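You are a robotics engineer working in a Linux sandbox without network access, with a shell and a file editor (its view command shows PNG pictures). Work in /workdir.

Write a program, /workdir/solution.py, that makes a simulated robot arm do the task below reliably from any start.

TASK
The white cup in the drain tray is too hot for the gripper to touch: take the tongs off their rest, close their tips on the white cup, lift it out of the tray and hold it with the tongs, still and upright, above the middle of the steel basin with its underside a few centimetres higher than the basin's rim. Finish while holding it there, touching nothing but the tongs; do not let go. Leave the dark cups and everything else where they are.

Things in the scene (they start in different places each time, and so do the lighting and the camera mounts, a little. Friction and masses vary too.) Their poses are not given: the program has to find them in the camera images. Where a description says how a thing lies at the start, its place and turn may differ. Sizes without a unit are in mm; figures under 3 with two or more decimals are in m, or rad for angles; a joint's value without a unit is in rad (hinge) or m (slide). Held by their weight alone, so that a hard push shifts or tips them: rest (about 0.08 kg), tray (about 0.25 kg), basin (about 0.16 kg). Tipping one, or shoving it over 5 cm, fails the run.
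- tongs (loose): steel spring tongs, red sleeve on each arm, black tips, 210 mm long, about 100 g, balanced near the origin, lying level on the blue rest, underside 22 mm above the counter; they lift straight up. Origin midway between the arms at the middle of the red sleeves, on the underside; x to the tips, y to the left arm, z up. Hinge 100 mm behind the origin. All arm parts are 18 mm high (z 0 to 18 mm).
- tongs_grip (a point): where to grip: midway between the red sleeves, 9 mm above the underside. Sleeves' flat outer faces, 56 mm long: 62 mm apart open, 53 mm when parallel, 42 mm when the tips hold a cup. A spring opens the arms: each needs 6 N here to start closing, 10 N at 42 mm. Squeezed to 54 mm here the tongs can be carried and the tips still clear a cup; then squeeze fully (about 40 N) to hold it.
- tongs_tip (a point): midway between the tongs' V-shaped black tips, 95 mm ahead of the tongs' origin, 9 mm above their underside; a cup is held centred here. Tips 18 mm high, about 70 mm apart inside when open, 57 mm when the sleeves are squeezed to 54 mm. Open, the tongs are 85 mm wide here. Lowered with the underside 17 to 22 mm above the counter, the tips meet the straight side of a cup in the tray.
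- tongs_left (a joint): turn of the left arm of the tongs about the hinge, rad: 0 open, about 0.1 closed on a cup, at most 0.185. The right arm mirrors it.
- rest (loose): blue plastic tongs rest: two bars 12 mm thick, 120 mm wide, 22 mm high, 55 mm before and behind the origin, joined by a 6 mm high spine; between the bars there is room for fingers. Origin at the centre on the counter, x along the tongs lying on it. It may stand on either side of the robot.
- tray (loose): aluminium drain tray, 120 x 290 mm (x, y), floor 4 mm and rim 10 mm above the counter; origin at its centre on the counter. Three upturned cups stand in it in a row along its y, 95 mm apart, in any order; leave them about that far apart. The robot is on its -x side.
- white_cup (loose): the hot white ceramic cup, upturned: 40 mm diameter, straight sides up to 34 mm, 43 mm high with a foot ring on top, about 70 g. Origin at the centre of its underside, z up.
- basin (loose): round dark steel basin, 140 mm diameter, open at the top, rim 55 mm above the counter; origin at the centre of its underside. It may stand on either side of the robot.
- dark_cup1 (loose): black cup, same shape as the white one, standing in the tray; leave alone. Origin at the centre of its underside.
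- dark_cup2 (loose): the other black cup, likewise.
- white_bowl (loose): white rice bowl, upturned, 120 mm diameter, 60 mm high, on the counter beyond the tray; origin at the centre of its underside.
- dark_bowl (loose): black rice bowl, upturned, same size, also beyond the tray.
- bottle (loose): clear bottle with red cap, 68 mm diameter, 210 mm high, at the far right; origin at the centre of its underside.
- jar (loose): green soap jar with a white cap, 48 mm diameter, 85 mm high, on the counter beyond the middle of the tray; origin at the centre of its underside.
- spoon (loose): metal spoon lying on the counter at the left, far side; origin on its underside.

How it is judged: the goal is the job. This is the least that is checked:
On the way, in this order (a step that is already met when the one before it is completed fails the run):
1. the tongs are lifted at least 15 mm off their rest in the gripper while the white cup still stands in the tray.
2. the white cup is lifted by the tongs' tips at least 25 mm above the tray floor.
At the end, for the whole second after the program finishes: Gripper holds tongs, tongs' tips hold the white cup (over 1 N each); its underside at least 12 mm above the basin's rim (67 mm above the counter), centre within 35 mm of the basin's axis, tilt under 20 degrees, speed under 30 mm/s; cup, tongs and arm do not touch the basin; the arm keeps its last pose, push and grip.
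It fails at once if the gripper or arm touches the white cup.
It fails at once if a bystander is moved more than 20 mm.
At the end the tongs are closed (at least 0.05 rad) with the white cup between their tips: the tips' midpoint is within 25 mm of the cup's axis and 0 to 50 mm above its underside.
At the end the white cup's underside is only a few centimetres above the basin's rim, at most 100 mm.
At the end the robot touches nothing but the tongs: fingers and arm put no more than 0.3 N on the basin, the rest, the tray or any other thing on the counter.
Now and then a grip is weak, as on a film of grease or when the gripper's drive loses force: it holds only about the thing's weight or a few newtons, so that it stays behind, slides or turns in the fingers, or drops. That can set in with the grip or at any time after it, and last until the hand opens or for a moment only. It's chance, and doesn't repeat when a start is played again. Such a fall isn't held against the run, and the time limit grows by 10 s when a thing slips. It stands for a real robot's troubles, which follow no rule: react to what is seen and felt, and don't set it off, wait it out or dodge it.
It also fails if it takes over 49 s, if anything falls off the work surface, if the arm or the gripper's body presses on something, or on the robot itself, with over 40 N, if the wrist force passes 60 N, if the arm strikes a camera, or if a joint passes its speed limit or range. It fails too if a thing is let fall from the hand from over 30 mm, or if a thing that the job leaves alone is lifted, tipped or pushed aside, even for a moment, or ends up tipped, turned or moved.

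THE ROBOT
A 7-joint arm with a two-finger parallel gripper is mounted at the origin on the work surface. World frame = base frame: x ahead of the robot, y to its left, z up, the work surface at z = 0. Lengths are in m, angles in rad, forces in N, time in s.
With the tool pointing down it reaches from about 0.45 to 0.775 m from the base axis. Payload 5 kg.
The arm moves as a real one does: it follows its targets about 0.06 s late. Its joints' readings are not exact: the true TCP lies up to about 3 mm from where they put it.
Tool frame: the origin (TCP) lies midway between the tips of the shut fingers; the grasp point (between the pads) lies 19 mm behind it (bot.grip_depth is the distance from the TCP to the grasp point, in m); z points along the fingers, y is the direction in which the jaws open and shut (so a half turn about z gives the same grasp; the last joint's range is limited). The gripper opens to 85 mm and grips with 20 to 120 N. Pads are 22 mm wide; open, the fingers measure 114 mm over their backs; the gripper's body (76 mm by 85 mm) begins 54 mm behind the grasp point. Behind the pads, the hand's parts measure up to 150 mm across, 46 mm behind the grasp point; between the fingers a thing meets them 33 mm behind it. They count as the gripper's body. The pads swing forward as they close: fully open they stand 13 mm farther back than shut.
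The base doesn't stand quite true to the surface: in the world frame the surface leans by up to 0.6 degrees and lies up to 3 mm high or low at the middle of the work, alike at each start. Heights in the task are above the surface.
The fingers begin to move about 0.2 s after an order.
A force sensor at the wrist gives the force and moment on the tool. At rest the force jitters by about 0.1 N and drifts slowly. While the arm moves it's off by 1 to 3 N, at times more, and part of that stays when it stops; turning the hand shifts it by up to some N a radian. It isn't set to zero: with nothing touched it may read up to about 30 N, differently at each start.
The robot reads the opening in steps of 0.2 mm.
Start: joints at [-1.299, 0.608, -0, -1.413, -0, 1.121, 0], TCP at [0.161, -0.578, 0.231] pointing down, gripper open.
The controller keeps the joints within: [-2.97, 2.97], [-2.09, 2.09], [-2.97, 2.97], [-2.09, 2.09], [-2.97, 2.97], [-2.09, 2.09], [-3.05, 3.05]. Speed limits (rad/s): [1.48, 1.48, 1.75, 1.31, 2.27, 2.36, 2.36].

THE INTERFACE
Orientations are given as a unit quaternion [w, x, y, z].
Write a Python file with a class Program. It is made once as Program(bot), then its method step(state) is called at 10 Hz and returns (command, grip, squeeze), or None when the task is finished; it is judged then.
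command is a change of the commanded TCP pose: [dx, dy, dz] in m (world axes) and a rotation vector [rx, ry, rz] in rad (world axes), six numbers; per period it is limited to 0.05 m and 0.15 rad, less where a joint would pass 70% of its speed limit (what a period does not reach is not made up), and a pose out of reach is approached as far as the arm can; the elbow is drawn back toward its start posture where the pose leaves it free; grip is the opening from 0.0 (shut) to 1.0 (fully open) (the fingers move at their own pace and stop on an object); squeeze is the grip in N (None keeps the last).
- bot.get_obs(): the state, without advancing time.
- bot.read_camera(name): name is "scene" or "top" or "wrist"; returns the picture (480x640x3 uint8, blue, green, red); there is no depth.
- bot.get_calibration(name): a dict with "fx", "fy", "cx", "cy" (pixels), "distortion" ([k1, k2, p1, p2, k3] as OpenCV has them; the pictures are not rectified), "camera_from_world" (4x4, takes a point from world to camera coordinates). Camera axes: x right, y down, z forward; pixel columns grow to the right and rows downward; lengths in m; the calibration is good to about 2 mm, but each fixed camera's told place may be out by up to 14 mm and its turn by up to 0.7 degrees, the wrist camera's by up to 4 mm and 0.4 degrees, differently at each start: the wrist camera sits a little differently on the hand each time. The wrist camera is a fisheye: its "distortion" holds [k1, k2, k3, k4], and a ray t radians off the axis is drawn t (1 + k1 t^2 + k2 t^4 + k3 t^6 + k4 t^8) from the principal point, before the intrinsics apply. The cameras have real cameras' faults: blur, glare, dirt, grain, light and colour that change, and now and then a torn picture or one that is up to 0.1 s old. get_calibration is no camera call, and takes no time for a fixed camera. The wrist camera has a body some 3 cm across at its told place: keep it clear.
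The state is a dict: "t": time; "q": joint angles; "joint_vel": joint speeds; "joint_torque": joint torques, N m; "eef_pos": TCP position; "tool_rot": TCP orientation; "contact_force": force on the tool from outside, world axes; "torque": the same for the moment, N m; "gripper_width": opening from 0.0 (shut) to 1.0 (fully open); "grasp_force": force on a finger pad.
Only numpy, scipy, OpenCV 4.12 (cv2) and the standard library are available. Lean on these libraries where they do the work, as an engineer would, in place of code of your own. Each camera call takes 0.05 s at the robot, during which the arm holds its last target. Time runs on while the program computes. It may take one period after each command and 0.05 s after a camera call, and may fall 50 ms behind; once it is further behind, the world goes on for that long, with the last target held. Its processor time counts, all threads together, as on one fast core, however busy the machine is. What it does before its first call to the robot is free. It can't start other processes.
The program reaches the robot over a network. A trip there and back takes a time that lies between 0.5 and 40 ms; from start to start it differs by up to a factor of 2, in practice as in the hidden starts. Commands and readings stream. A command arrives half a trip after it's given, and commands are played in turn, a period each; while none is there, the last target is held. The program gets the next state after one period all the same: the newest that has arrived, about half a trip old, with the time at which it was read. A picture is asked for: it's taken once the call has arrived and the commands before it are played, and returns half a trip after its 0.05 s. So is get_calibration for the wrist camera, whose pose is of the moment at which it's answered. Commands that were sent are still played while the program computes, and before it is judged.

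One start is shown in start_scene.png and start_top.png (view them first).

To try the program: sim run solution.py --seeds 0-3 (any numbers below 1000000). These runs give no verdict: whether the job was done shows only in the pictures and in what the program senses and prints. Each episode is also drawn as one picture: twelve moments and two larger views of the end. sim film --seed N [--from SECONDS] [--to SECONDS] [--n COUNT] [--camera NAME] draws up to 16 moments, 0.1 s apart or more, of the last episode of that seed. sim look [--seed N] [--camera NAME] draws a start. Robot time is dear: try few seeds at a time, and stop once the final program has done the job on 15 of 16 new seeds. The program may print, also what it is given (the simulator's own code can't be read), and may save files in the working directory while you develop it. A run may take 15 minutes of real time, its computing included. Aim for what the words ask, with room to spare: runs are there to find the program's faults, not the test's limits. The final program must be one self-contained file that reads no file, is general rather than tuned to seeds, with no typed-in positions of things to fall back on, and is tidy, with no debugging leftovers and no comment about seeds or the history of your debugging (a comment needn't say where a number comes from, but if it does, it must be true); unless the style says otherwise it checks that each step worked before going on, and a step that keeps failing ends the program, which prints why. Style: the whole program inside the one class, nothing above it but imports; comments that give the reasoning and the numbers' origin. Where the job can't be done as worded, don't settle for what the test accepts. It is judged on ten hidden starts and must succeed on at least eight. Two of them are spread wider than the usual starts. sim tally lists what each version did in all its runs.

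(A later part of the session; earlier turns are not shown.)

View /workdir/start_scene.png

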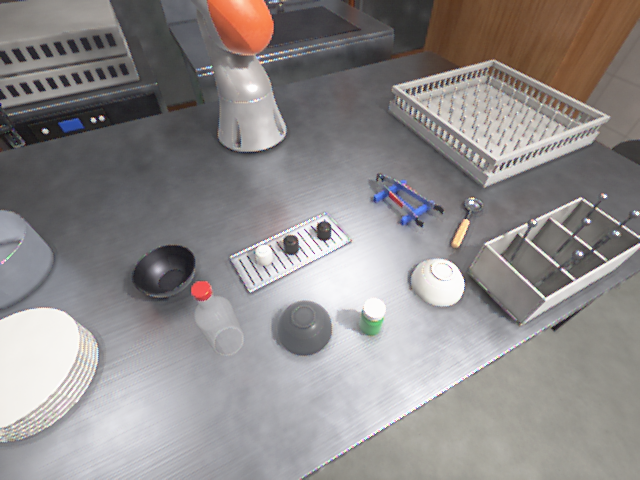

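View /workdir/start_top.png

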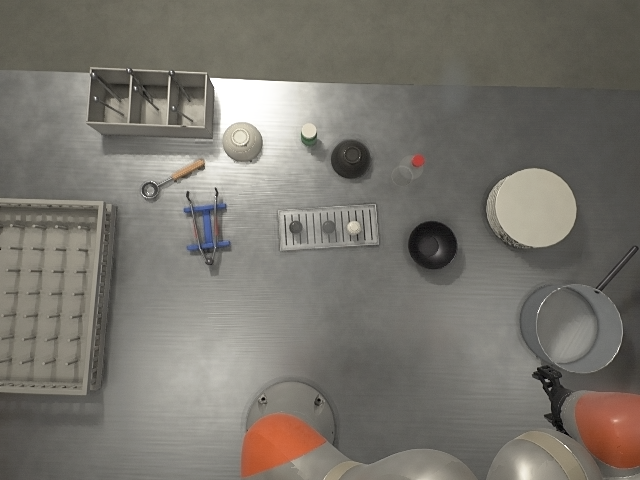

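```bash
cd /workdir; cat > solution.py <<'E'
from collections import namedtuple

import cv2
import numpy as np
from scipy import ndimage, optimize
from scipy.spatial.transform import Rotation


class Program:
    """Lift the hot white cup with the tongs and hold it above the basin.

    A fixed camera says roughly where the rest, the tray and the basin are. The wrist camera,
    its mount corrected from the sight of the finger pads, then measures each of them by fitting
    a model of its edges. The job is a generator that yields one command a period.

    The hand frame is at the TCP: x toward the camera, y left, z up the fingers. A pose is
    [x, y, z, yaw, pitch, roll], cut short where the remainder is zero; with a positive pitch the
    fingers point back toward the robot. The tongs' frame is at their grip point. Units: m, rad, N.
    """

    class Slip(Exception):
        """A grip did not hold: put things down and grip afresh."""

    class Stuck(Exception):
        """The job cannot go on."""

    View = namedtuple("View", "maps cal")
    DARK, LIGHT, RED, BLUE = range(4)  # the maps of a View

    # From the task's description.
    OPEN, CARRY = 0.085, 0.054         # jaw openings
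    ON_REST = 0.031                    # grip point above the counter: 22 mm rest + 9 mm
    TRAY_FLOOR = 0.004
    CUP_RADIUS, CUP_SIDE, CUP_TOP = 0.020, 0.034, 0.043
    BASIN_RADIUS, BASIN_RIM = 0.070, 0.055
    BITE = 0.0245                      # tips' middle above the cup's underside: 19.5 + 9 - 4 mm
    JOINT_SPEEDS = np.array([1.48, 1.48, 1.31, 2.27, 2.36])  # joints 1, 2, 4, 5, 7

    # Measured in wrist pictures.
    SLOT_PITCH, SLOT_HALF = 0.021, (0.045, 0.0016)  # the 13 dark slots in the tray's floor
    TIP_V = ((0.082, 0.0375), (0.095, 0.0433), (0.1097, 0.0395))  # middle line of the left tip
    TIP = np.array([0.097, 0.0, 0.0])  # where the cup sits: the Vs swing 2 mm forward as they shut

    # The arm's links (KUKA iiwa 14); they reproduce the stated start pose.
    SHOULDER, UPPER_ARM, FOREARM, WRIST_TO_TCP = 0.36, 0.42, 0.40, 0.299

    # Chosen.
    GRIP_DEPTH = 0.015   # the 18 mm sleeves lie wholly on the pads, the fingertips clear the tray
    ABOVE_RIM = 0.030    # "a few centimetres"
    HOVER = 0.075        # tongs' middle in transit: their underside clears cups and basin
    ELBOW = (0.45, 2.04)  # bend allowed: well short of straight, 0.05 inside the joint's limit
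    ATTEMPTS = 4

    def __init__(self, bot):
        self.bot = bot
        self.state = bot.get_obs()
        hand = self.measured_hand()
        self.pose = np.r_[hand[:3, 3], np.arctan2(hand[1, 0], hand[0, 0]), 0.0]  # commanded
        self.wrist = bot.get_calibration("wrist")
        self.wrist = self.seen_from(self.wrist, hand)  # from here on in the hand frame
        self.opening, self.squeeze = self.OPEN, 20.0
        self.hold = None      # the tongs' pose in the hand, while they are held
        self.has_cup = False
        self.job = self.run()

    def step(self, state):
        self.state = state
        command = next(self.job, None)
        if command is None:
            return None
        return command, self.opening / self.OPEN, self.squeeze

    # ------------------------------------------------------------------ the job

    def run(self):
        try:
            yield from self.survey()
            for _ in range(self.ATTEMPTS):
                try:
                    yield from self.take_tongs()
                    yield from self.take_cup()
                    yield from self.present_cup()
                    print("Holding the white cup above the basin.")
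                    return
                except self.Slip as slip:
                    print(f"At {self.state['t']:.1f} s {slip}; starting again from the tongs.")
                    yield from self.recover()
            raise self.Stuck(f"no grip held in {self.ATTEMPTS} attempts")
        except self.Stuck as why:
            print(f"Giving up: {why}.")

    def survey(self):
        """Measure the basin, the tray and the cups, and correct the wrist camera's mount."""
        for camera in ("top", "scene", "top"):
            found = self.find_layout(self.picture(camera), self.bot.get_calibration(camera))
            if found:
                break
        else:
            raise self.Stuck("the fixed cameras do not show the rest, the tray and the basin")
        rest, tray, basin = found

        pictures = []
        for place, yaw in ((basin, np.arctan2(basin[1], basin[0])), (tray[:2], tray[2])):
            yield from self.move(self.viewpoint(place, yaw, 0.2))
            pictures.append(((yield from self.look()), self.frame(self.pose)))
        self.correct_mount([maps for maps, _ in pictures])
        over_basin, over_tray = (self.View(m, self.seen_from(self.wrist, np.linalg.inv(hand)))
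                                 for m, hand in pictures)

        # The slots' spacing gives the counter's height as this camera and these joints see it.
        starts = [np.r_[tray[:2], self.TRAY_FLOOR, tray[2] + a] for a in (-0.04, 0, 0.04)]
        self.tray, score = self.fit(over_tray, self.tray_edges(), starts, [.03, .03, .005, .1], 50)
        if score < 0.4:
            raise self.Stuck("the wrist camera does not see the tray")
        self.counter = self.tray[2] - self.TRAY_FLOOR
        rim = self.ring(self.BASIN_RADIUS, 60, self.DARK)
        start = np.r_[basin, self.counter + self.BASIN_RIM]
        self.basin, score = self.fit(over_basin, rim, [start], [.03, .03, .002], 60)
        if score < 0.4:
            raise self.Stuck("the wrist camera does not see the basin")

        cups = [self.find_cup(over_tray, self.place(self.tray, [0, y, 0]), 0.03)[0]
                for y in (-0.095, 0, 0.095)]
        shades = [self.shade(over_tray, cup) for cup in cups]
        order = np.argsort(shades)
        if shades[order[2]] - shades[order[1]] < 0.15:
            raise self.Stuck("no cup in the tray is clearly the white one")
        self.cup, self.dark_cups = cups[order[2]], [cups[i] for i in order[:2]]

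        # The fixed camera is off by much the same at the rest as at the tray.
        at = rest[:2] + self.tray[:2] - tray[:2]
        self.rest = np.r_[at, self.counter + self.ON_REST, rest[2], 0, 0]
        self.tongs, self.tongs_on_rest = self.rest, True

    def take_tongs(self):
        """Grip the sleeves, squeeze them to carrying width and lift."""
        _, lean = self.plan_approach()
        yield from self.move(self.viewpoint(self.tongs[:2], self.tongs[3], 0.13, ahead=0.02))
        yield from self.find_tongs()
        hold = np.array([0, 0, self.GRIP_DEPTH, 0, -lean, 0])
        yield from self.move(self.above(self.hand_for(hold, self.tongs), 0.06))
        yield from self.find_tongs()
        if self.tongs_on_rest:
            self.rest = self.tongs

        # On the bare counter the fingertips must stop short of it and take the sleeves lower.
        hold[2] = min(hold[2], self.tongs[2] - self.counter - 0.011 * np.sin(lean))
        grasp = self.hand_for(hold, self.tongs)
        yield from self.move(self.above(grasp, 0.03))
        self.opening = 0.08
        yield from self.move(grasp, speed=0.06, guard=True)
        yield from self.set_jaws(0.064)
        # The pads swing 2 mm forward while they squeeze, and start 0.2 s late: rise with them.
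        for opening, rise in ((.061, 0), (.058, 0), (self.CARRY, .0007), (self.CARRY, .0007),
                              (self.CARRY, .0006)):
            self.opening = opening
            yield self.command(self.above(self.pose, rise))
        yield from self.set_jaws(self.CARRY)
        hold[2] -= 0.002
        self.hold = hold
        lift = max(0.03, self.counter + self.HOVER - self.tongs[2])
        yield from self.move(self.above(self.pose, lift), speed=0.12, watch=True)
        self.tongs_on_rest = False
        self.check_hold((yield from self.look()), 0.009, "the tongs did not come up with the hand")

    def take_cup(self):
        """Lower the tips round the cup, squeeze, and try the grip with a short lift."""
        yaw, _ = self.plan_approach()
        yield from self.swing(self.tips_at(np.r_[self.cup[:2], self.counter + self.HOVER], yaw))
        maps = yield from self.look()
        self.check_hold(maps, 0.006, "the tongs moved in the fingers")
        cup, score = self.find_cup(self.in_world(maps), self.cup, 0.012)
        if score > 0.25:  # otherwise the tips or the picture's edge hide it: keep the clear view
            self.cup = cup
        bite = self.tips_at(self.cup + [0, 0, self.BITE], yaw)
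        yield from self.move(self.above(bite, 0.035), speed=0.1, watch=True)
        yield from self.move(bite, speed=0.06, guard=True, watch=True)
        self.check_hold((yield from self.look()), 0.006, "the tongs moved in the fingers")

        self.squeeze = 40.0
        yield from self.set_jaws(0.0)
        self.has_cup = True
        self.hold[2] -= 0.002  # the pads' swing again
        self.feel_grip()
        # From 15 mm the cup still lands on its feet if the grip cannot bear its leverage.
        yield from self.move(self.above(self.pose, 0.015), speed=0.05, watch=True)
        self.check_hold((yield from self.look()), 0.008, "the tongs gave under the cup's weight")

    def present_cup(self):
        """Carry the cup over the basin and finish once it is seen to stay put there."""
        goal = self.basin + [0, 0, self.ABOVE_RIM + self.BITE]
        rise = goal[2] - self.place(self.pose, self.place(self.hold, self.TIP))[2]
        yield from self.move(self.above(self.pose, rise), speed=0.12, watch=True)
        for _ in range(3):
            turns = sorted(np.arange(-1.6, 1.61, 0.1), key=abs)
            poses = (self.tips_at(goal, np.arctan2(goal[1], goal[0]) + turn) for turn in turns)
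            pose = next(filter(self.reachable, poses), None)
            if pose is None:
                raise self.Slip("the tongs sit too askew to hold the cup upright over the basin")
            yield from self.swing(pose, speed=0.25)
            try:
                self.check_hold((yield from self.look()), 0.008, "the tongs moved in the fingers")
            except self.Slip:
                if self.hold is None:
                    raise
                continue  # still in hand: make up for the shift and see whether they now stay
            self.feel_grip()
            return
        raise self.Slip("the tongs keep slipping")

    def recover(self):
        """Set down whatever is still held and open the hand, which a weak grip needs."""
        yield from self.wait(3)
        dropped_at = None
        if self.has_cup and not 0.037 < self.width() < 0.046:
            self.has_cup = False
            dropped_at = self.place(self.pose, self.TIP + [0, 0, self.GRIP_DEPTH])
        if not self.has_cup:
            self.squeeze = 20.0
            yield from self.set_jaws(self.CARRY)
        if self.hold is not None:
            self.hold = self.measure_hold((yield from self.look()))

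        if self.hold is not None and self.has_cup:
            # Coming down on the cup turns drooping tongs level again.
            yaw, _ = self.plan_approach()
            yield from self.set_down(np.r_[self.cup - self.place([0, 0, 0, yaw], self.TIP)
                                           + [0, 0, self.BITE], yaw])
            self.has_cup, self.squeeze, dropped_at = False, 20.0, self.cup
            yield from self.set_jaws(self.CARRY)
            yield from self.move(self.above(self.pose, 0.06), speed=0.08)
            self.hold = self.measure_hold((yield from self.look()))
        if self.hold is not None:
            yield from self.set_down(self.rest)
            self.tongs = self.rest
        else:
            self.tongs = np.r_[self.pose[:2], self.counter + 0.015, self.pose[3], 0, 0]
        self.hold, self.has_cup = None, False
        yield from self.set_jaws(self.OPEN)
        yield from self.move(np.r_[self.pose[:2], max(self.pose[2], 0.11), self.pose[3:]], speed=0.2)
        if dropped_at is not None:
            yield from self.refind_cup(dropped_at)

    def set_down(self, tongs):
        """Bring the tongs' grip point to a place, keeping the hand's lean."""
        level = np.r_[self.hold[:3], 0, -self.pose[4], 0]
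        goal = self.above(self.hand_for(level, np.r_[tongs[:4], 0, 0]), 0.001)
        if np.linalg.norm(goal[:2] - self.pose[:2]) > 0.02:
            droop = 0.12 * abs(np.sin(self.hold[4] + self.pose[4])) + 0.015 * self.has_cup
            z = self.counter + self.HOVER + droop - self.hold[2]
            yield from self.move(np.r_[self.pose[:2], z, self.pose[3:]], speed=0.1)
            yield from self.swing(np.r_[goal[:2], z, goal[3:]], speed=0.25, watch=False)
            yield from self.move(self.above(goal, 0.02), speed=0.1, guard=True)
        yield from self.move(goal, speed=0.04, guard=True)

    def refind_cup(self, near):
        """Look for the cup where it fell or was put down."""
        yield from self.move(self.viewpoint(near[:2], np.arctan2(near[1], near[0]), 0.16))
        view = self.in_world((yield from self.look()))
        cup, score = self.find_cup(view, np.r_[near[:2], self.counter], 0.12, self.dark_cups)
        if np.linalg.norm(cup[:2] - self.basin[:2]) < self.BASIN_RADIUS:
            raise self.Stuck("the cup fell into the basin, where level tongs cannot reach it")
        if score < 0.3:
            raise self.Stuck("the cup is not standing upright near where it fell")
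        inside = np.abs(self.frame(self.tray)[:2, :2].T @ (cup[:2] - self.tray[:2])) < [0.06, 0.145]
        cup[2] += self.TRAY_FLOOR * inside.all()
        self.cup = self.find_cup(view, cup, 0.008)[0]

    # ------------------------------------------------------------------ checks on the grip

    def width(self):
        return self.state["gripper_width"] * self.OPEN

    def feel_grip(self):
        """The tongs' spring presses 7 N on the pads at carrying width; a cup stops them at 42 mm."""
        force, width = self.state["grasp_force"], self.width()
        if self.has_cup and not (force > 15 and 0.037 < width < 0.046):
            raise self.Slip(f"the grip on the cup gave way ({width * 1e3:.0f} mm, {force:.0f} N)")
        if not self.has_cup and not (force > 3 and width < self.CARRY + 0.004):
            raise self.Slip(f"the grip on the tongs gave way ({width * 1e3:.0f} mm, {force:.0f} N)")

    def check_hold(self, maps, tolerance, complaint):
        """Measure the tongs in the hand anew; their tips must be where they were thought to be."""
        before, self.hold = self.hold, self.measure_hold(maps)
        if self.hold is None or np.linalg.norm(
                self.place(self.hold, self.TIP) - self.place(before, self.TIP)) > tolerance:
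            raise self.Slip(complaint)

    def measure_hold(self, maps):
        """The tongs' pose in the hand, or None. Between flat pads they can only slide and pitch."""
        if self.state["grasp_force"] < 0.5:
            return None
        view, edges = self.View(maps, self.wrist), self.tongs_edges(self.width(), self.has_cup)
        near = [self.hold + [x, 0, 0, 0, 0, 0] for x in (-.004, -.002, 0, .002, .004)]
        hold, score = self.fit(view, edges, near, [.005, .001, .002, .015, .02, .003], 6)
        if score < 0.5:
            wide = [[x, 0, z, 0, pitch, 0] for x in np.arange(-.024, .025, .004)
                    for z in (.002, .008, .014) for pitch in np.arange(-.45, .75, .06)]
            moved, better = self.fit(view, edges, wide, [.005, .001, .004, .015, .06, .003], 4)
            if better > score + 0.05:
                hold, score = moved, better
        return hold if score > 0.25 else None

    # ------------------------------------------------------------------ planning

    def plan_approach(self):
        """The tongs' heading at the cup, and how far the hand must lean on them to reach it.

        Square to the row of cups is best, unless the rest or the basin is in the way. A near cup
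        puts an upright hand inside the arm's least reach; leaning moves the wrist outward.
        """
        outline = np.array([[x, side * y, 0, r] for side in (1, -1) for x, y, r in (
            (.095, .02, .017), (.06, .018, .015), (.03, .015, .015), (0, .037, .025),
            (-.04, .012, .016), (-.07, .008, .016), (-.1, 0, .012))])  # discs over tongs and fingers
        bars = [[x, y, 0] for x in (-.055, .055) for y in np.linspace(-.06, .06, 9)]
        things = np.array([[*c[:2], self.CUP_RADIUS] for c in self.dark_cups]
                          + [[*p[:2], 0.012] for p in self.place(self.rest[:4], bars)]
                          + [[*self.basin[:2], self.BASIN_RADIUS]])
        options = []
        for turn in np.arange(-1.2, 1.21, 0.05):
            yaw = self.tray[3] + turn
            grip = self.cup + [0, 0, self.BITE] - self.place([0, 0, 0, yaw], self.TIP)
            discs = self.place(np.r_[grip, yaw], outline[:, :3])
            gap = (np.linalg.norm(discs[:, None, :2] - things[:, :2], axis=2)
                   - outline[:, 3:] - things[:, 2]).min()
            leans = (a for a in np.arange(0, 0.4, 0.02) if self.reachable(np.r_[grip, yaw, a], 0.03))
            lean = next(leans, None) if gap > 0.002 else None
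            if lean is not None:
                options.append((abs(turn) + 2 * lean + 60 * max(0, 0.015 - gap), yaw, lean))
        if not options:
            raise self.Stuck("there is no free way to the cup within reach")
        return min(options)[1:]

    def viewpoint(self, place, yaw, height, ahead=0.055):
        """A hand pose with the place in the picture's clear part, ahead of the fingers."""
        pose = np.r_[self.place([*place, height, yaw], [-ahead, 0, 0]), yaw, 0]
        radius = np.hypot(*pose[:2])
        pose[:2] *= np.clip(radius, 0.43, 0.75) / radius
        return pose

    def hand_for(self, hold, tongs):
        """The hand pose that puts tongs held like this at that pose (their roll is let be)."""
        turn = [tongs[3] - hold[3], tongs[4] - hold[4]]
        return np.r_[tongs[:3] - self.place([0, 0, 0, *turn], hold[:3]), turn]

    def tips_at(self, point, yaw):
        """The hand pose that holds the tongs level with their tips round a point."""
        grip = point - self.place([0, 0, 0, yaw], self.TIP)
        return self.hand_for(self.hold, np.r_[grip, yaw, 0])

    def arm_angles(self, poses):
        """Joints 1, 2 and 4 for hand poses, the elbow being above the line to the wrist."""
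        x, y, z = (poses[..., :3] + Rotation.from_euler("ZY", poses[..., 3:]).apply(
            [0, 0, self.WRIST_TO_TCP]) - [0, 0, self.SHOULDER]).T
        a, b = self.UPPER_ARM, self.FOREARM
        bend = np.arccos(np.clip((x * x + y * y + z * z - a * a - b * b) / (2 * a * b), -1, 1))
        lift = np.arctan2(np.hypot(x, y), z) - np.arctan2(b * np.sin(bend), a + b * np.cos(bend))
        return np.arctan2(y, x), lift, bend

    def reachable(self, pose, margin=0.0):
        return self.ELBOW[0] < self.arm_angles(pose)[2] < self.ELBOW[1] - margin

    # ------------------------------------------------------------------ motion

    def command(self, pose):
        """The command that takes the commanded pose to this one."""
        new, old = Rotation.from_euler("ZY", [pose[3:], self.pose[3:]])
        shift, self.pose = pose[:3] - self.pose[:3], pose
        return np.r_[shift, (new * old.inv()).as_rotvec()]

    def wait(self, periods):
        for _ in range(periods):
            yield np.zeros(6)

    def set_jaws(self, opening):
        """Order an opening and wait until the fingers have got there or stand still."""
        self.opening, widths = opening, [self.width()]
        while abs(widths[-1] - opening) > 0.001 and len(widths) < 20:
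            yield from self.wait(1)
            widths.append(self.width())
            if len(widths) > 5 and np.ptp(widths[-3:]) < 0.0003:
                break

    def move(self, *poses, speed=0.4, guard=False, watch=False):
        """Go through poses on arcs about the base. guard: stop on contact; watch: feel the grip."""
        polar = np.array([[np.hypot(*p[:2]), np.arctan2(p[1], p[0]), *p[2:]]
                          for p in (self.pose, *poses)])
        u = np.linspace(0, len(poses), 30 * len(poses) + 1)
        r, bearing, z, yaw, lean = (np.interp(u, range(len(polar)), c) for c in polar.T)
        path = np.c_[r * np.cos(bearing), r * np.sin(bearing), z, yaw, lean]

        # The controller drops what would take a joint past 70% of its speed, so stay under 60%.
        base, lift, bend = self.arm_angles(path)
        joints = np.c_[base, lift, bend, 3 * lean, 1.2 * (yaw - base)]
        spans = np.maximum((np.abs(np.diff(joints, axis=0)) / (0.6 * self.JOINT_SPEEDS)).max(axis=1),
                           np.linalg.norm(np.diff(path[:, :3], axis=0), axis=1) / speed)
        times = np.r_[0, np.cumsum(spans + 1e-6)]
        ticks = np.linspace(0, times[-1], int(np.ceil(times[-1] / 0.1)) + 1)
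        path = np.array([np.interp(ticks, times, c) for c in path.T]).T
        path = ndimage.uniform_filter1d(np.vstack([path, path[[-1, -1]]]), 3, axis=0,
                                        mode="nearest", origin=1)[1:]  # ease in and out

        unloaded = self.state["contact_force"][2]
        for pose in path:
            if guard and self.state["contact_force"][2] - unloaded > 10:
                self.state = self.bot.get_obs()
                yield self.command(np.r_[pose[:2], self.state["eef_pos"][2] + 0.001, pose[3:]])
                return
            if watch:
                try:
                    self.feel_grip()
                except self.Slip:
                    yield self.command((self.pose + pose) / 2)  # brake over two periods
                    raise
            yield self.command(pose)

    def swing(self, goal, speed=0.35, watch=True):
        """Draw back, swing across and reach out: the tall jar and bottle stand farther out."""
        corners = []
        if np.linalg.norm(goal[:2] - self.pose[:2]) > 0.06:
            radius = min(np.hypot(*self.pose[:2]), np.hypot(*goal[:2])) - 0.05
            for end in (self.pose, goal):
                inward = (np.r_[end[:2] * r / np.hypot(*end[:2]), end[2:]]
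                          for r in np.arange(radius, 0.8, 0.01))
                corners.append(next(filter(self.reachable, inward), end))
        yield from self.move(*corners, goal, speed=speed, watch=watch)

    # ------------------------------------------------------------------ frames

    @staticmethod
    def frame(pose):
        matrix = np.eye(4)
        matrix[:3, :3] = Rotation.from_euler("ZYX", np.r_[pose[3:], 0, 0, 0][:3]).as_matrix()
        matrix[:3, 3] = pose[:3]
        return matrix

    def place(self, pose, points):
        """Points of a frame, expressed in the frame in which its pose is given."""
        matrix = self.frame(pose)
        return np.asarray(points) @ matrix[:3, :3].T + matrix[:3, 3]

    @staticmethod
    def above(pose, height):
        return pose + [0, 0, height, 0, 0]

    def measured_hand(self):
        matrix = np.eye(4)
        tool = Rotation.from_quat(self.state["tool_rot"], scalar_first=True)
        matrix[:3, :3], matrix[:3, 3] = tool.as_matrix() * [1, -1, -1], self.state["eef_pos"]
        return matrix

    @staticmethod
    def seen_from(cal, frame):
        """A calibration for points that are given in another frame."""
        return dict(cal, camera_from_world=cal["camera_from_world"] @ frame)

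    def in_world(self, maps):
        return self.View(maps, self.seen_from(self.wrist, np.linalg.inv(self.frame(self.pose))))

    # ------------------------------------------------------------------ pictures

    def picture(self, camera):
        """The median of three pictures, which drops a torn or stale one."""
        a, b, c = (self.bot.read_camera(camera) for _ in range(3))
        return np.maximum(np.minimum(a, b), np.minimum(np.maximum(a, b), c))

    def look(self):
        """Let the arm settle, then take the wrist picture as maps that ignore the exposure."""
        yield from self.wait(2)
        picture = cv2.medianBlur(self.picture("wrist"), 3)  # drops dead pixels
        self.state = self.bot.get_obs()
        hand = self.measured_hand()
        if np.linalg.norm(hand[:3, 3] - self.pose[:3]) > 0.002:  # the controller cut a move short
            self.pose = np.r_[hand[:3, 3], Rotation.from_matrix(hand[:3, :3]).as_euler("ZYX")[:2]]
        return self.colour_maps(picture)

    @staticmethod
    def colour_maps(picture):
        b, g, r = cv2.split(picture.astype(np.float32))
        total = b + g + r + 30  # the 30 keeps the noise in black parts small
        light = np.log(total)
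        return np.stack([-light, light, (3 * r - 1.5 * (g + b)) / total,
                         (3 * b - 1.5 * (g + r)) / total])

    @staticmethod
    def project(cal, points):
        """Pixels of an array of points of any shape (far quicker than cv2.projectPoints)."""
        matrix, k = cal["camera_from_world"], cal["distortion"]
        p = np.asarray(points) @ matrix[:3, :3].T + matrix[:3, 3]
        off_axis = np.hypot(p[..., 0], p[..., 1]) + 1e-12
        if len(k) == 4:
            t, series = np.arctan2(off_axis, p[..., 2]), [*k[::-1], 1]
        else:  # the fixed cameras have no tangential distortion
            t, series = off_axis / p[..., 2], [k[4], k[1], k[0], 1]
        scale = t * np.polyval(series, t * t) / off_axis
        return p[..., :2] * scale[..., None] * [cal["fx"], cal["fy"]] + [cal["cx"], cal["cy"]]

    @staticmethod
    def grid(centre, half, pitch):
        axes = [c + pitch * np.arange(-round(h / pitch), round(h / pitch) + 1)
                for c, h in zip(centre, half)]
        return np.stack(np.meshgrid(*axes, indexing="ij"), axis=-1)

    def plan_view(self, view, channel, xy, z):
        """One map, resampled on a level grid."""
        pixels = self.project(view.cal, np.dstack([xy, np.full(xy.shape[:2], z)]))
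        return cv2.remap(view.maps[channel], pixels.astype(np.float32), None, cv2.INTER_LINEAR,
                         borderMode=cv2.BORDER_REPLICATE)

    # ------------------------------------------------------------------ rough search

    def match(self, plan, xy, shape, half, yaws, noise):
        """The [x, y, yaw] at which shape(x, y) correlates best with a plan view, and how well."""
        cells = self.grid((0, 0), half, xy[1, 0, 0] - xy[0, 0, 0])
        size = cells.shape[1::-1]
        variance = cv2.blur(plan * plan, size) - cv2.blur(plan, size) ** 2
        spread = np.sqrt(np.maximum(variance, 0)) + noise
        found = []
        for yaw in yaws:
            local = cells @ self.frame([0, 0, 0, yaw])[:2, :2]
            pattern = shape(local[..., 0], local[..., 1]).astype(np.float32)
            pattern = (pattern - pattern.mean()) / (pattern.std() * pattern.size)
            scores = cv2.filter2D(plan, -1, pattern) / spread
            found.append((np.r_[xy.reshape(-1, 2)[scores.argmax()], yaw], scores.max()))
        return max(found, key=lambda f: f[1])

    def find_layout(self, picture, cal):
        """Rest and tray as [x, y, yaw] and basin as [x, y] in a fixed camera's picture, or None."""
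        view = self.View(self.colour_maps(picture), cal)
        xy = self.grid((0.57, 0), (0.37, 0.62), 0.003)  # all that the tongs can reach

        def letter_h(x, y):
            bars = (abs(abs(x) - 0.055) < 0.007) & (abs(y) < 0.06)
            return bars | (abs(x) < 0.055) & (abs(y) < 0.011)

        blue = cv2.GaussianBlur(self.plan_view(view, self.BLUE, xy, 0.015), (0, 0), 0.8)
        rest, rest_score = self.match(blue - cv2.blur(blue, (41, 41)), xy, letter_h, (0.09, 0.09),
                                      np.radians(np.arange(-84, 85, 6)), 0.005)

        def slots(x, y):
            floor = (abs(x) < self.SLOT_HALF[0]) & (abs(y) < 6.5 * self.SLOT_PITCH)
            return floor * np.cos(2 * np.pi * y / self.SLOT_PITCH)

        dark = self.plan_view(view, self.DARK, xy, self.TRAY_FLOOR)
        lines = cv2.GaussianBlur(dark, (0, 0), 0.6) - cv2.GaussianBlur(dark, (0, 0), 2.5)
        lines /= np.sqrt(cv2.GaussianBlur(lines * lines, (0, 0), 4)) + 0.015
        tray, tray_score = self.match(lines, xy, slots, (0.11, 0.16),
                                      np.radians(np.arange(-36, 37, 3)), 0.05)

        # The basin: brightening outward all round its rim. The dark bowl looks alike, but it is
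        # 10 mm less in radius, so edges inside the rim count against, and it is beyond the tray.
        light = cv2.GaussianBlur(self.plan_view(view, self.LIGHT, xy, self.BASIN_RIM), (0, 0), 1)
        slope = np.array(np.gradient(light))
        slope /= np.hypot(*slope) + 0.02
        cells = self.grid((0, 0), (0.08, 0.08), 0.003)
        r = np.linalg.norm(cells, axis=2) + 1e-9
        rim, inner = (np.exp(-0.5 * ((r - self.BASIN_RADIUS + d) / 0.003) ** 2) for d in (0, 0.011))
        weight = (rim / rim.sum() - 0.5 * inner / inner.sum()) / r
        scores = sum(cv2.filter2D(slope[i], -1, weight * cells[..., i]) for i in (0, 1))
        scores[(xy[..., 0] > tray[0] + 0.06) & (abs(xy[..., 1] - tray[1]) < 0.15)] = 0
        self.layout_scores = rest_score, tray_score, scores.max()
        if rest_score > 0.45 and tray_score > 0.25 and scores.max() > 0.4:
            return rest, tray, xy.reshape(-1, 2)[scores.argmax()]
        return None

    def find_cup(self, view, near, reach, others=()):
        """An upright cup within reach of a point (its underside), and how round its outline is.

        Edges count whichever side is lighter: the white cup may be as bright as the tray.
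        """
        angles = np.linspace(0, 2 * np.pi, 48, endpoint=False)
        out = np.c_[np.cos(angles), np.sin(angles)]
        centres = self.grid(near[:2], (reach, reach), max(0.001, reach / 60)).reshape(-1, 1, 2)
        rims = centres + self.CUP_RADIUS * out
        eye = np.linalg.inv(view.cal["camera_from_world"])[:2, 3]
        hidden_side = ((eye - rims) * out).sum(axis=2) < 0  # there the shoulder is the outline
        pixels = self.project(view.cal, np.dstack([rims, near[2] + self.CUP_SIDE * hidden_side]))
        ring = self.ring(self.CUP_RADIUS, len(angles), self.LIGHT)
        normal = self.draw(view.cal, ring, near + [0, 0, self.CUP_SIDE])[1]
        gy, gx = (cv2.remap(g, pixels.astype(np.float32), None, cv2.INTER_LINEAR)
                  for g in np.gradient(cv2.GaussianBlur(view.maps[self.LIGHT], (0, 0), 1.2)))
        across, along = gx * normal[:, 0] + gy * normal[:, 1], gx * normal[:, 1] - gy * normal[:, 0]
        scores = ((across ** 2 - along ** 2) / (gx ** 2 + gy ** 2 + 0.012 ** 2)).mean(axis=1)
        for other in others:
            scores[np.linalg.norm(centres[:, 0] - other[:2], axis=1) < 0.03] = 0
        return np.r_[centres[scores.argmax(), 0], near[2]], scores.max()

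    def shade(self, view, cup):
        """The log brightness of a cup's top."""
        top = self.grid(cup[:2], (0.01, 0.01), 0.002)
        return np.median(self.plan_view(view, self.LIGHT, top, cup[2] + self.CUP_TOP))

    def find_tongs(self):
        """Measure the open tongs near where they are expected, failing that anywhere in view."""
        view, edges = self.in_world((yield from self.look())), self.tongs_edges(0.062)
        slant = 0.005 if self.tongs_on_rest else 0.1
        spread = [.03, .03, .005 if self.tongs_on_rest else .01, .1, slant, slant]
        starts = [self.tongs + [0, 0, 0, a, 0, 0] for a in np.arange(-0.18, 0.19, 0.03)]
        tongs, score = self.fit(view, edges, starts, spread, 30)
        if score < 0.55:
            xy = self.grid(self.tongs[:2], (0.2, 0.2), 0.002)
            red = cv2.GaussianBlur(self.plan_view(view, self.RED, xy, self.counter + 0.025), (0, 0), 1)
            (x, y, yaw), _ = self.match(
                red, xy, lambda x, y: (abs(x) < 0.028) & (abs(abs(y) - 0.029) < 0.004),
                (0.05, 0.05), self.tongs[3] + np.arange(-1.55, 1.6, 0.1), 0.01)
            starts = [[x, y, self.counter + z, yaw + a, pitch, 0] for z in (0.009, 0.02, 0.033)
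                      for a in np.arange(-0.15, 0.16, 0.05) for pitch in (-0.2, 0, 0.2)]
            other, better = self.fit(view, edges, starts, [.03, .03, .01, .1, .1, .1], 20)
            if better > score:
                tongs, score = other, better
        if score < 0.35:
            raise self.Stuck("the wrist camera does not see the tongs lying flat")
        self.tongs = tongs

    # ------------------------------------------------------------------ edge models
    # A model has one row for each point on an edge: position, direction, the depth of the wall
    # below it, and the map that is higher to its left as seen from above.

    @staticmethod
    def segment(a, b, count, channel, wall=0.0):
        a, b = np.array(a, float), np.array(b, float)
        points = a + (np.arange(count)[:, None] + 0.5) / count * (b - a)
        return np.c_[points, np.tile([*(b - a) / np.linalg.norm(b - a), wall, channel], (count, 1))]

    @staticmethod
    def ring(radius, count, channel):
        a = np.linspace(0, 2 * np.pi, count, endpoint=False)
        return np.c_[radius * np.cos(a), radius * np.sin(a), 0 * a, -np.sin(a), np.cos(a),
                     np.tile([0, 0, channel], (count, 1))]

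    @staticmethod
    def both_sides(left):
        return np.vstack([left, left * [1, -1, 1, -1, 1, -1, 1, 1]])

    def pad_edges(self):
        """The black 22 mm faces of the open pads, 13 mm behind the TCP and 2 mm thick."""
        y = self.OPEN / 2
        return self.both_sides(np.vstack([
            self.segment((-.009, y, .013), (.009, y, .013), 12, self.DARK),
            self.segment((-.011, y, .046), (-.011, y, .016), 12, self.DARK),
            self.segment((.011, y + .002, .016), (.011, y + .002, .046), 12, self.DARK)]))

    def tray_edges(self):
        """The ends of the slots, which no cup covers."""
        (x, w), edges = self.SLOT_HALF, []
        for y in np.arange(-6, 7) * self.SLOT_PITCH:
            for s in (1, -1):
                edges += [self.segment((s * a, y + s * w, 0), (s * b, y + s * w, 0), 2, self.DARK)
                          for a, b in ((0.043, 0.03), (-0.03, -0.043))]
                edges.append(self.segment((s * x, y - s * w, 0), (s * x, y + s * w, 0), 1, self.DARK))
        return np.vstack(edges)

    def tongs_edges(self, width, with_cup=False):
        """Red sleeves and black tips with the sleeves this far apart; the steel mirrors too much."""
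        def edge(a, b, count, channel):
            return self.segment((*a, 0.009), (*b, 0.009), count, channel, wall=0.018)

        outer, inner = np.add(self.TIP_V, [0, 0.0015]), np.subtract(self.TIP_V, [0, 0.0015])
        arm = [edge((0.026, 0.0326), (-0.028, 0.0302), 16, self.RED),
               edge((-0.028, 0.0302), (-0.028, 0.0272), 3, self.RED),
               edge(outer[2], outer[1], 8, self.DARK), edge(outer[1], outer[0], 8, self.DARK),
               edge(inner[2], outer[2], 3, self.DARK)]
        if not with_cup:
            arm += [edge(inner[0], inner[1], 8, self.DARK), edge(inner[1], inner[2], 8, self.DARK)]
        arm = np.vstack(arm)
        turn = [0, 0, 0, -0.105 if with_cup else min(0, width - 0.062) / 0.2]  # hinge 0.1 m back
        arm[:, :3] = self.place(turn, arm[:, :3] + [0.1, 0, 0]) - [0.1, 0, 0]
        arm[:, 3:6] = self.place(turn, arm[:, 3:6])
        if not with_cup:
            return self.both_sides(arm)
        shoulder = self.ring(self.CUP_RADIUS, 40, self.LIGHT)
        shoulder[:, :3] += self.TIP + [0, 0, self.CUP_SIDE - self.BITE]
        return np.vstack([self.both_sides(arm), shoulder])

    def draw(self, cal, edges, pose):
        """A model's pixels, and the unit normals toward the higher side of each edge."""
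        cal = self.seen_from(cal, self.frame(pose))
        eye = np.linalg.inv(cal["camera_from_world"])[:3, 3]
        points, along = edges[:, :3].copy(), edges[:, 3:6]
        sight = eye - points
        wall_seen = sight[:, 0] * along[:, 1] > sight[:, 1] * along[:, 0]
        points[:, 2] -= edges[:, 6] * wall_seen  # then the wall's foot is the outline
        pixels, onward = self.project(cal, [points, points + 1e-4 * along])
        tangent = onward - pixels
        return pixels, tangent[:, ::-1] * [1, -1] / np.linalg.norm(tangent, axis=1)[:, None]

    def fit(self, view, edges, starts, spread, slack):
        """Fit a model's pose; return it with a score (0: no edges there, 1: all there and sharp).

        Every start is tried with shifts of up to slack pixels, and the best is refined by least
        squares. spread is how far each coordinate of the pose is likely to be from its start.
        """
        channels = edges[:, 7].astype(int)
        corner = np.array(view.maps.shape[:0:-1]) - 1
        slopes = np.zeros((len(view.maps), corner[1] + 1, corner[0] + 1, 2), np.float32)
        for c in set(channels):
            gy, gx = np.gradient(cv2.GaussianBlur(view.maps[c], (0, 0), 1.5))
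            slopes[c, 1:-1, 1:-1] = (np.dstack([gx, gy])
                                     / (np.hypot(gx, gy) + 0.025)[..., None])[1:-1, 1:-1]

        def score(pixels, normals):
            i = np.clip(np.rint(pixels).astype(int), 0, corner)
            return (slopes[channels, i[..., 1], i[..., 0]] * normals).sum(axis=-1).mean(axis=-1)

        shifts = self.grid((0, 0), (slack, slack), 2).reshape(-1, 1, 2)
        drawn = (self.draw(view.cal, edges, start) for start in starts)
        scores = np.array([score(pixels + shifts, normals) for pixels, normals in drawn])
        best_start, best_shift = np.unravel_index(scores.argmax(), scores.shape)
        start, shift = np.array(starts[best_start], float), shifts[best_shift]

        change, rows = np.zeros(len(start)), np.arange(len(edges))
        for reach, tolerance in ((8, 20), (6, 2), (4, 1), (3, 1)):  # pixels
            pixels, normals = self.draw(view.cal, edges, start + change * spread)
            steps = np.arange(-reach, reach + 0.1, 0.25)
            across = (pixels + shift)[:, None] + steps[:, None] * normals[:, None]
            profile = ndimage.map_coordinates(
                view.maps, [channels[:, None] + 0 * steps, across[..., 1], across[..., 0]], order=1,
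                mode="nearest")
            rise = ndimage.gaussian_filter1d(profile, 4, axis=1, order=1, mode="nearest")
            peak = (rise * np.exp(-0.35 * (steps / reach) ** 2)).argmax(axis=1)
            seen = across[rows, peak]
            weight = np.clip(rise[rows, peak] / 0.012, 0, 1) * ((seen > 2) & (seen < corner - 2)).all(1)

            def misfit(d):
                miss = ((self.draw(view.cal, edges, start + d * spread)[0] - seen) * normals).sum(1)
                robust = np.sign(miss) * tolerance * np.sqrt(np.log1p((miss / tolerance) ** 2))
                return np.r_[weight * robust, d]

            change = optimize.least_squares(misfit, change, method="lm", ftol=1e-2).x
            shift = 0
        pose = start + change * spread
        return pose, score(*self.draw(view.cal, edges, pose))

    def correct_mount(self, pictures):
        """The camera's told place is up to 4 mm out; where it sees the open pads says how."""
        fits = [self.fit(self.View(maps, self.wrist), self.pad_edges(), [np.zeros(3)], [.004] * 3, 24)
                for maps in pictures]
        offset, score = max(fits, key=lambda f: f[1])
        if score > 0.45:
            self.wrist = self.seen_from(self.wrist, self.frame(offset))
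E
cat > dev.py <<'E'

_P=Program
class Program(_P):
    def __init__(s,bot):
        s.log=[];s.shots=[];s.fits=[];s.notes=[]
        super().__init__(bot)
    def step(s,st):
        s.log.append((st,s.pose.copy(),s.opening))
        try: r=super().step(st)
        except Exception:
            import traceback;traceback.print_exc();print(traceback.format_exc());r=None
        if r is None:
            import pickle,time
            n=f'd/s{time.time():.3f}.pkl';print(n)
            pickle.dump((s.log,s.shots,s.fits),open(n,'wb'))
        return r
    def picture(s,c):
        im=super().picture(c);s.shots.append((c,im,s.bot.get_calibration(c) if c!='wrist' else s.wrist,s.state,s.pose.copy()));return im
    def find_layout(s,*a):
        r=super().find_layout(*a);print('layout',r and [np.round(x,3) for x in r]);return r
    def fit(s,view,edges,starts,spread,slack):
        p,sc=super().fit(view,edges,starts,spread,slack)
        s.fits.append((len(s.shots)-1,view.cal,edges,p,sc,starts,spread,slack))
        U=np.array([1e3]*3+[57.3]*3)[:len(p)]
        print(f"{s.state['t']:5.1f} #{len(s.shots)-1} n{len(edges)}/{len(starts)} {sc:.2f}",np.round(p*U,1).tolist(),f"w{s.width()*1e3:.1f} f{s.state['grasp_force']:.1f}");return p,sc
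    def find_cup(s,*a):
        p,sc=super().find_cup(*a);print('   cup',np.round(p*1e3,1),round(float(sc),2),round(float(s.shade(a[0],p)),2));return p,sc
E
cat > go.sh <<'E'
cat solution.py dev.py $2 > t.py; sim run t.py --seeds $1
E
cat > a.py <<'E'
import pickle,glob,numpy as np,cv2,time
from solution import Program
np.set_printoptions(precision=3,suppress=True)
c=pickle.load(open(sorted(glob.glob('d/p*'))[0],'rb'));B=Program.__new__(Program)
for f in sorted(glob.glob('d/p*')):
    d=pickle.load(open(f,'rb'))
    for k in('top','scene'):print(k,B.find_layout(d[k][0],d[k+'_cal']),np.array(B.layout_scores))
for s in range(48):
    r=B.find_layout(cv2.imread(f'looks/top_{s}.png'),c['top_cal']);print(s,*(r or []),np.array(B.layout_scores))
E
python3 a.py
```

```text
top (array([ 0.378, -0.366, -0.314]), array([0.465, 0.033, 0.157]), array([0.543, 0.291])) [0.824 0.49  0.622]
scene (array([ 0.366, -0.369, -0.314]), array([0.453, 0.015, 0.157]), array([0.534, 0.294])) [0.63  0.308 0.61 ]
top (array([0.384, 0.366, 0.314]), array([ 0.69 , -0.012, -0.157]), array([0.834, 0.156])) [0.794 0.481 0.76 ]
scene (array([ 0.462,  0.354, -1.257]), array([ 0.711, -0.054, -0.157]), array([0.453, 0.294])) [0.471 0.328 0.477]
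0 [ 0.378 -0.366 -0.314] [0.465 0.033 0.157] [0.543 0.291] [0.824 0.49  0.623]
1 [0.393 0.375 0.209] [ 0.699 -0.015 -0.157] [0.846 0.156] [0.791 0.472 0.791]
2 [ 0.372 -0.387 -0.209] [ 0.642 -0.03   0.209] [0.819 0.126] [0.82  0.427 0.78 ]
3 [0.504 0.39  0.   ] [ 0.699 -0.006 -0.105] [ 0.447 -0.312] [0.773 0.462 0.604]
4 [ 0.45  -0.243 -0.209] [ 0.624 -0.042  0.209] [0.738 0.153] [0.825 0.492 0.735]
5 [ 0.495  0.309 -0.105] [ 0.66   0.003 -0.052] [ 0.543 -0.375] [0.787 0.486 0.59 ]
6 [ 0.45  -0.351 -0.105] [ 0.63  -0.042 -0.209] [0.591 0.384] [0.82  0.501 0.779]
7 [ 0.54   0.309 -0.209] [0.606 0.006 0.157] [ 0.519 -0.393] [0.831 0.476 0.663]
8 [ 0.432 -0.303  0.105] [ 0.522  0.108 -0.105] [0.408 0.357] [0.803 0.522 0.585]
9 [0.444 0.405 0.105] [ 0.567 -0.087 -0.105] [0.771 0.132] [0.751 0.487 0.705]
10 [ 0.459 -0.294 -0.209] [ 0.684 -0.042 -0.105] [0.639 0.189] [0.823 0.485 0.619]
11 [ 0.528 -0.342 -0.314] [ 0.531 -0.084  0.052] [0.792 0.117] [0.812 0.529 0.73 ]
12 [ 0.576  0.294 -0.209] [ 0.492 -0.036  0.   ] [0.762 0.159] [0.813 0.489 0.693]
13 [ 0.441  0.228 -0.105] [ 0.591 -0.039  0.052] [ 0.42  -0.291] [0.8   0.471 0.684]
14 [0.462 0.333 0.209] [ 0.636 -0.006 -0.105] [ 0.417 -0.285] [0.807 0.477 0.675]
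15 [ 0.45  -0.246 -0.209] [ 0.654 -0.132  0.   ] [0.579 0.267] [0.827 0.426 0.579]
16 [ 0.513  0.174 -0.105] [ 0.492 -0.078  0.052] [ 0.435 -0.324] [0.818 0.449 0.743]
17 [ 0.531 -0.267 -0.105] [0.549 0.009 0.   ] [0.495 0.321] [0.829 0.485 0.634]
18 [ 0.489  0.375 -0.209] [0.684 0.087 0.105] [ 0.48  -0.246] [0.797 0.494 0.602]
19 [ 0.483  0.255 -0.209] [ 0.597 -0.093  0.   ] [ 0.354 -0.255] [0.813 0.496 0.64 ]
20 [0.435 0.384 0.   ] [ 0.546 -0.081  0.105] [0.753 0.162] [0.814 0.473 0.721]
21 [ 0.54  -0.24  -0.209] [ 0.537  0.096 -0.157] [0.399 0.294] [0.806 0.519 0.579]
22 [0.513 0.384 0.105] [ 0.591 -0.09  -0.052] [ 0.435 -0.336] [0.82  0.491 0.655]
23 [ 0.444 -0.399 -0.209] [ 0.654 -0.036  0.   ] [0.588 0.351] [0.805 0.441 0.641]
24 [0.414 0.399 0.   ] [ 0.639  0.084 -0.209] [ 0.549 -0.288] [0.796 0.467 0.615]
25 [ 0.459 -0.411  0.   ] [ 0.546 -0.057  0.052] [0.762 0.165] [0.793 0.465 0.675]
26 [ 0.498 -0.363  0.105] [0.594 0.045 0.   ] [0.585 0.273] [0.821 0.477 0.586]
27 [ 0.432  0.342 -0.105] [ 0.621 -0.135  0.105] [ 0.483 -0.309] [0.822 0.503 0.613]
28 [ 0.429 -0.282 -0.314] [ 0.597  0.105 -0.105] [0.54  0.339] [0.809 0.48  0.616]
29 [ 0.555 -0.246 -0.105] [0.51  0.114 0.157] [0.378 0.336] [0.822 0.485 0.687]
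30 [ 0.507 -0.42   0.105] [ 0.585 -0.063  0.052] [0.513 0.297] [0.822 0.502 0.742]
31 [0.441 0.291 0.   ] [ 0.555 -0.045 -0.052] [0.735 0.108] [0.818 0.445 0.787]
32 [ 0.552  0.264 -0.105] [ 0.507 -0.117 -0.052] [ 0.363 -0.258] [0.679 0.476 0.678]
33 [ 0.486  0.276 -0.209] [ 0.483 -0.003  0.105] [ 0.513 -0.285] [0.816 0.475 0.615]
34 [ 0.396 -0.366  0.105] [ 0.543 -0.117  0.157] [0.72  0.078] [0.834 0.48  0.656]
35 [0.543 0.165 0.314] [ 0.504 -0.132 -0.157] [0.789 0.084] [0.811 0.501 0.788]
36 [ 0.498 -0.219 -0.105] [ 0.513  0.051 -0.105] [0.444 0.339] [0.814 0.471 0.717]
37 [0.486 0.318 0.105] [ 0.462 -0.03  -0.052] [0.774 0.141] [0.65  0.468 0.816]
38 [ 0.432 -0.309  0.105] [ 0.654 -0.111 -0.052] [0.807 0.129] [0.825 0.488 0.693]
39 [ 0.429  0.279 -0.105] [0.6   0.009 0.   ] [ 0.414 -0.213] [0.802 0.474 0.751]
40 [ 0.513  0.297 -0.209] [ 0.645  0.069 -0.105] [ 0.537 -0.261] [0.791 0.487 0.693]
41 [ 0.465 -0.318  0.209] [ 0.501 -0.009  0.209] [0.567 0.207] [0.826 0.494 0.639]
42 [ 0.516 -0.318  0.105] [ 0.606 -0.036  0.   ] [0.777 0.159] [0.821 0.483 0.684]
43 [ 0.561 -0.3    0.209] [ 0.558  0.024 -0.105] [0.576 0.387] [0.829 0.485 0.615]
44 [ 0.432 -0.312  0.314] [0.6   0.006 0.105] [0.39  0.414] [0.789 0.449 0.627]
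45 [ 0.501 -0.411  0.209] [ 0.651 -0.066  0.157] [0.768 0.138] [0.805 0.452 0.778]
46 [ 0.474 -0.378  0.105] [ 0.609 -0.048 -0.157] [0.744 0.165] [0.827 0.501 0.741]
47 [ 0.456 -0.381 -0.209] [ 0.555  0.012 -0.052] [0.492 0.312] [0.821 0.542 0.69 ]
```

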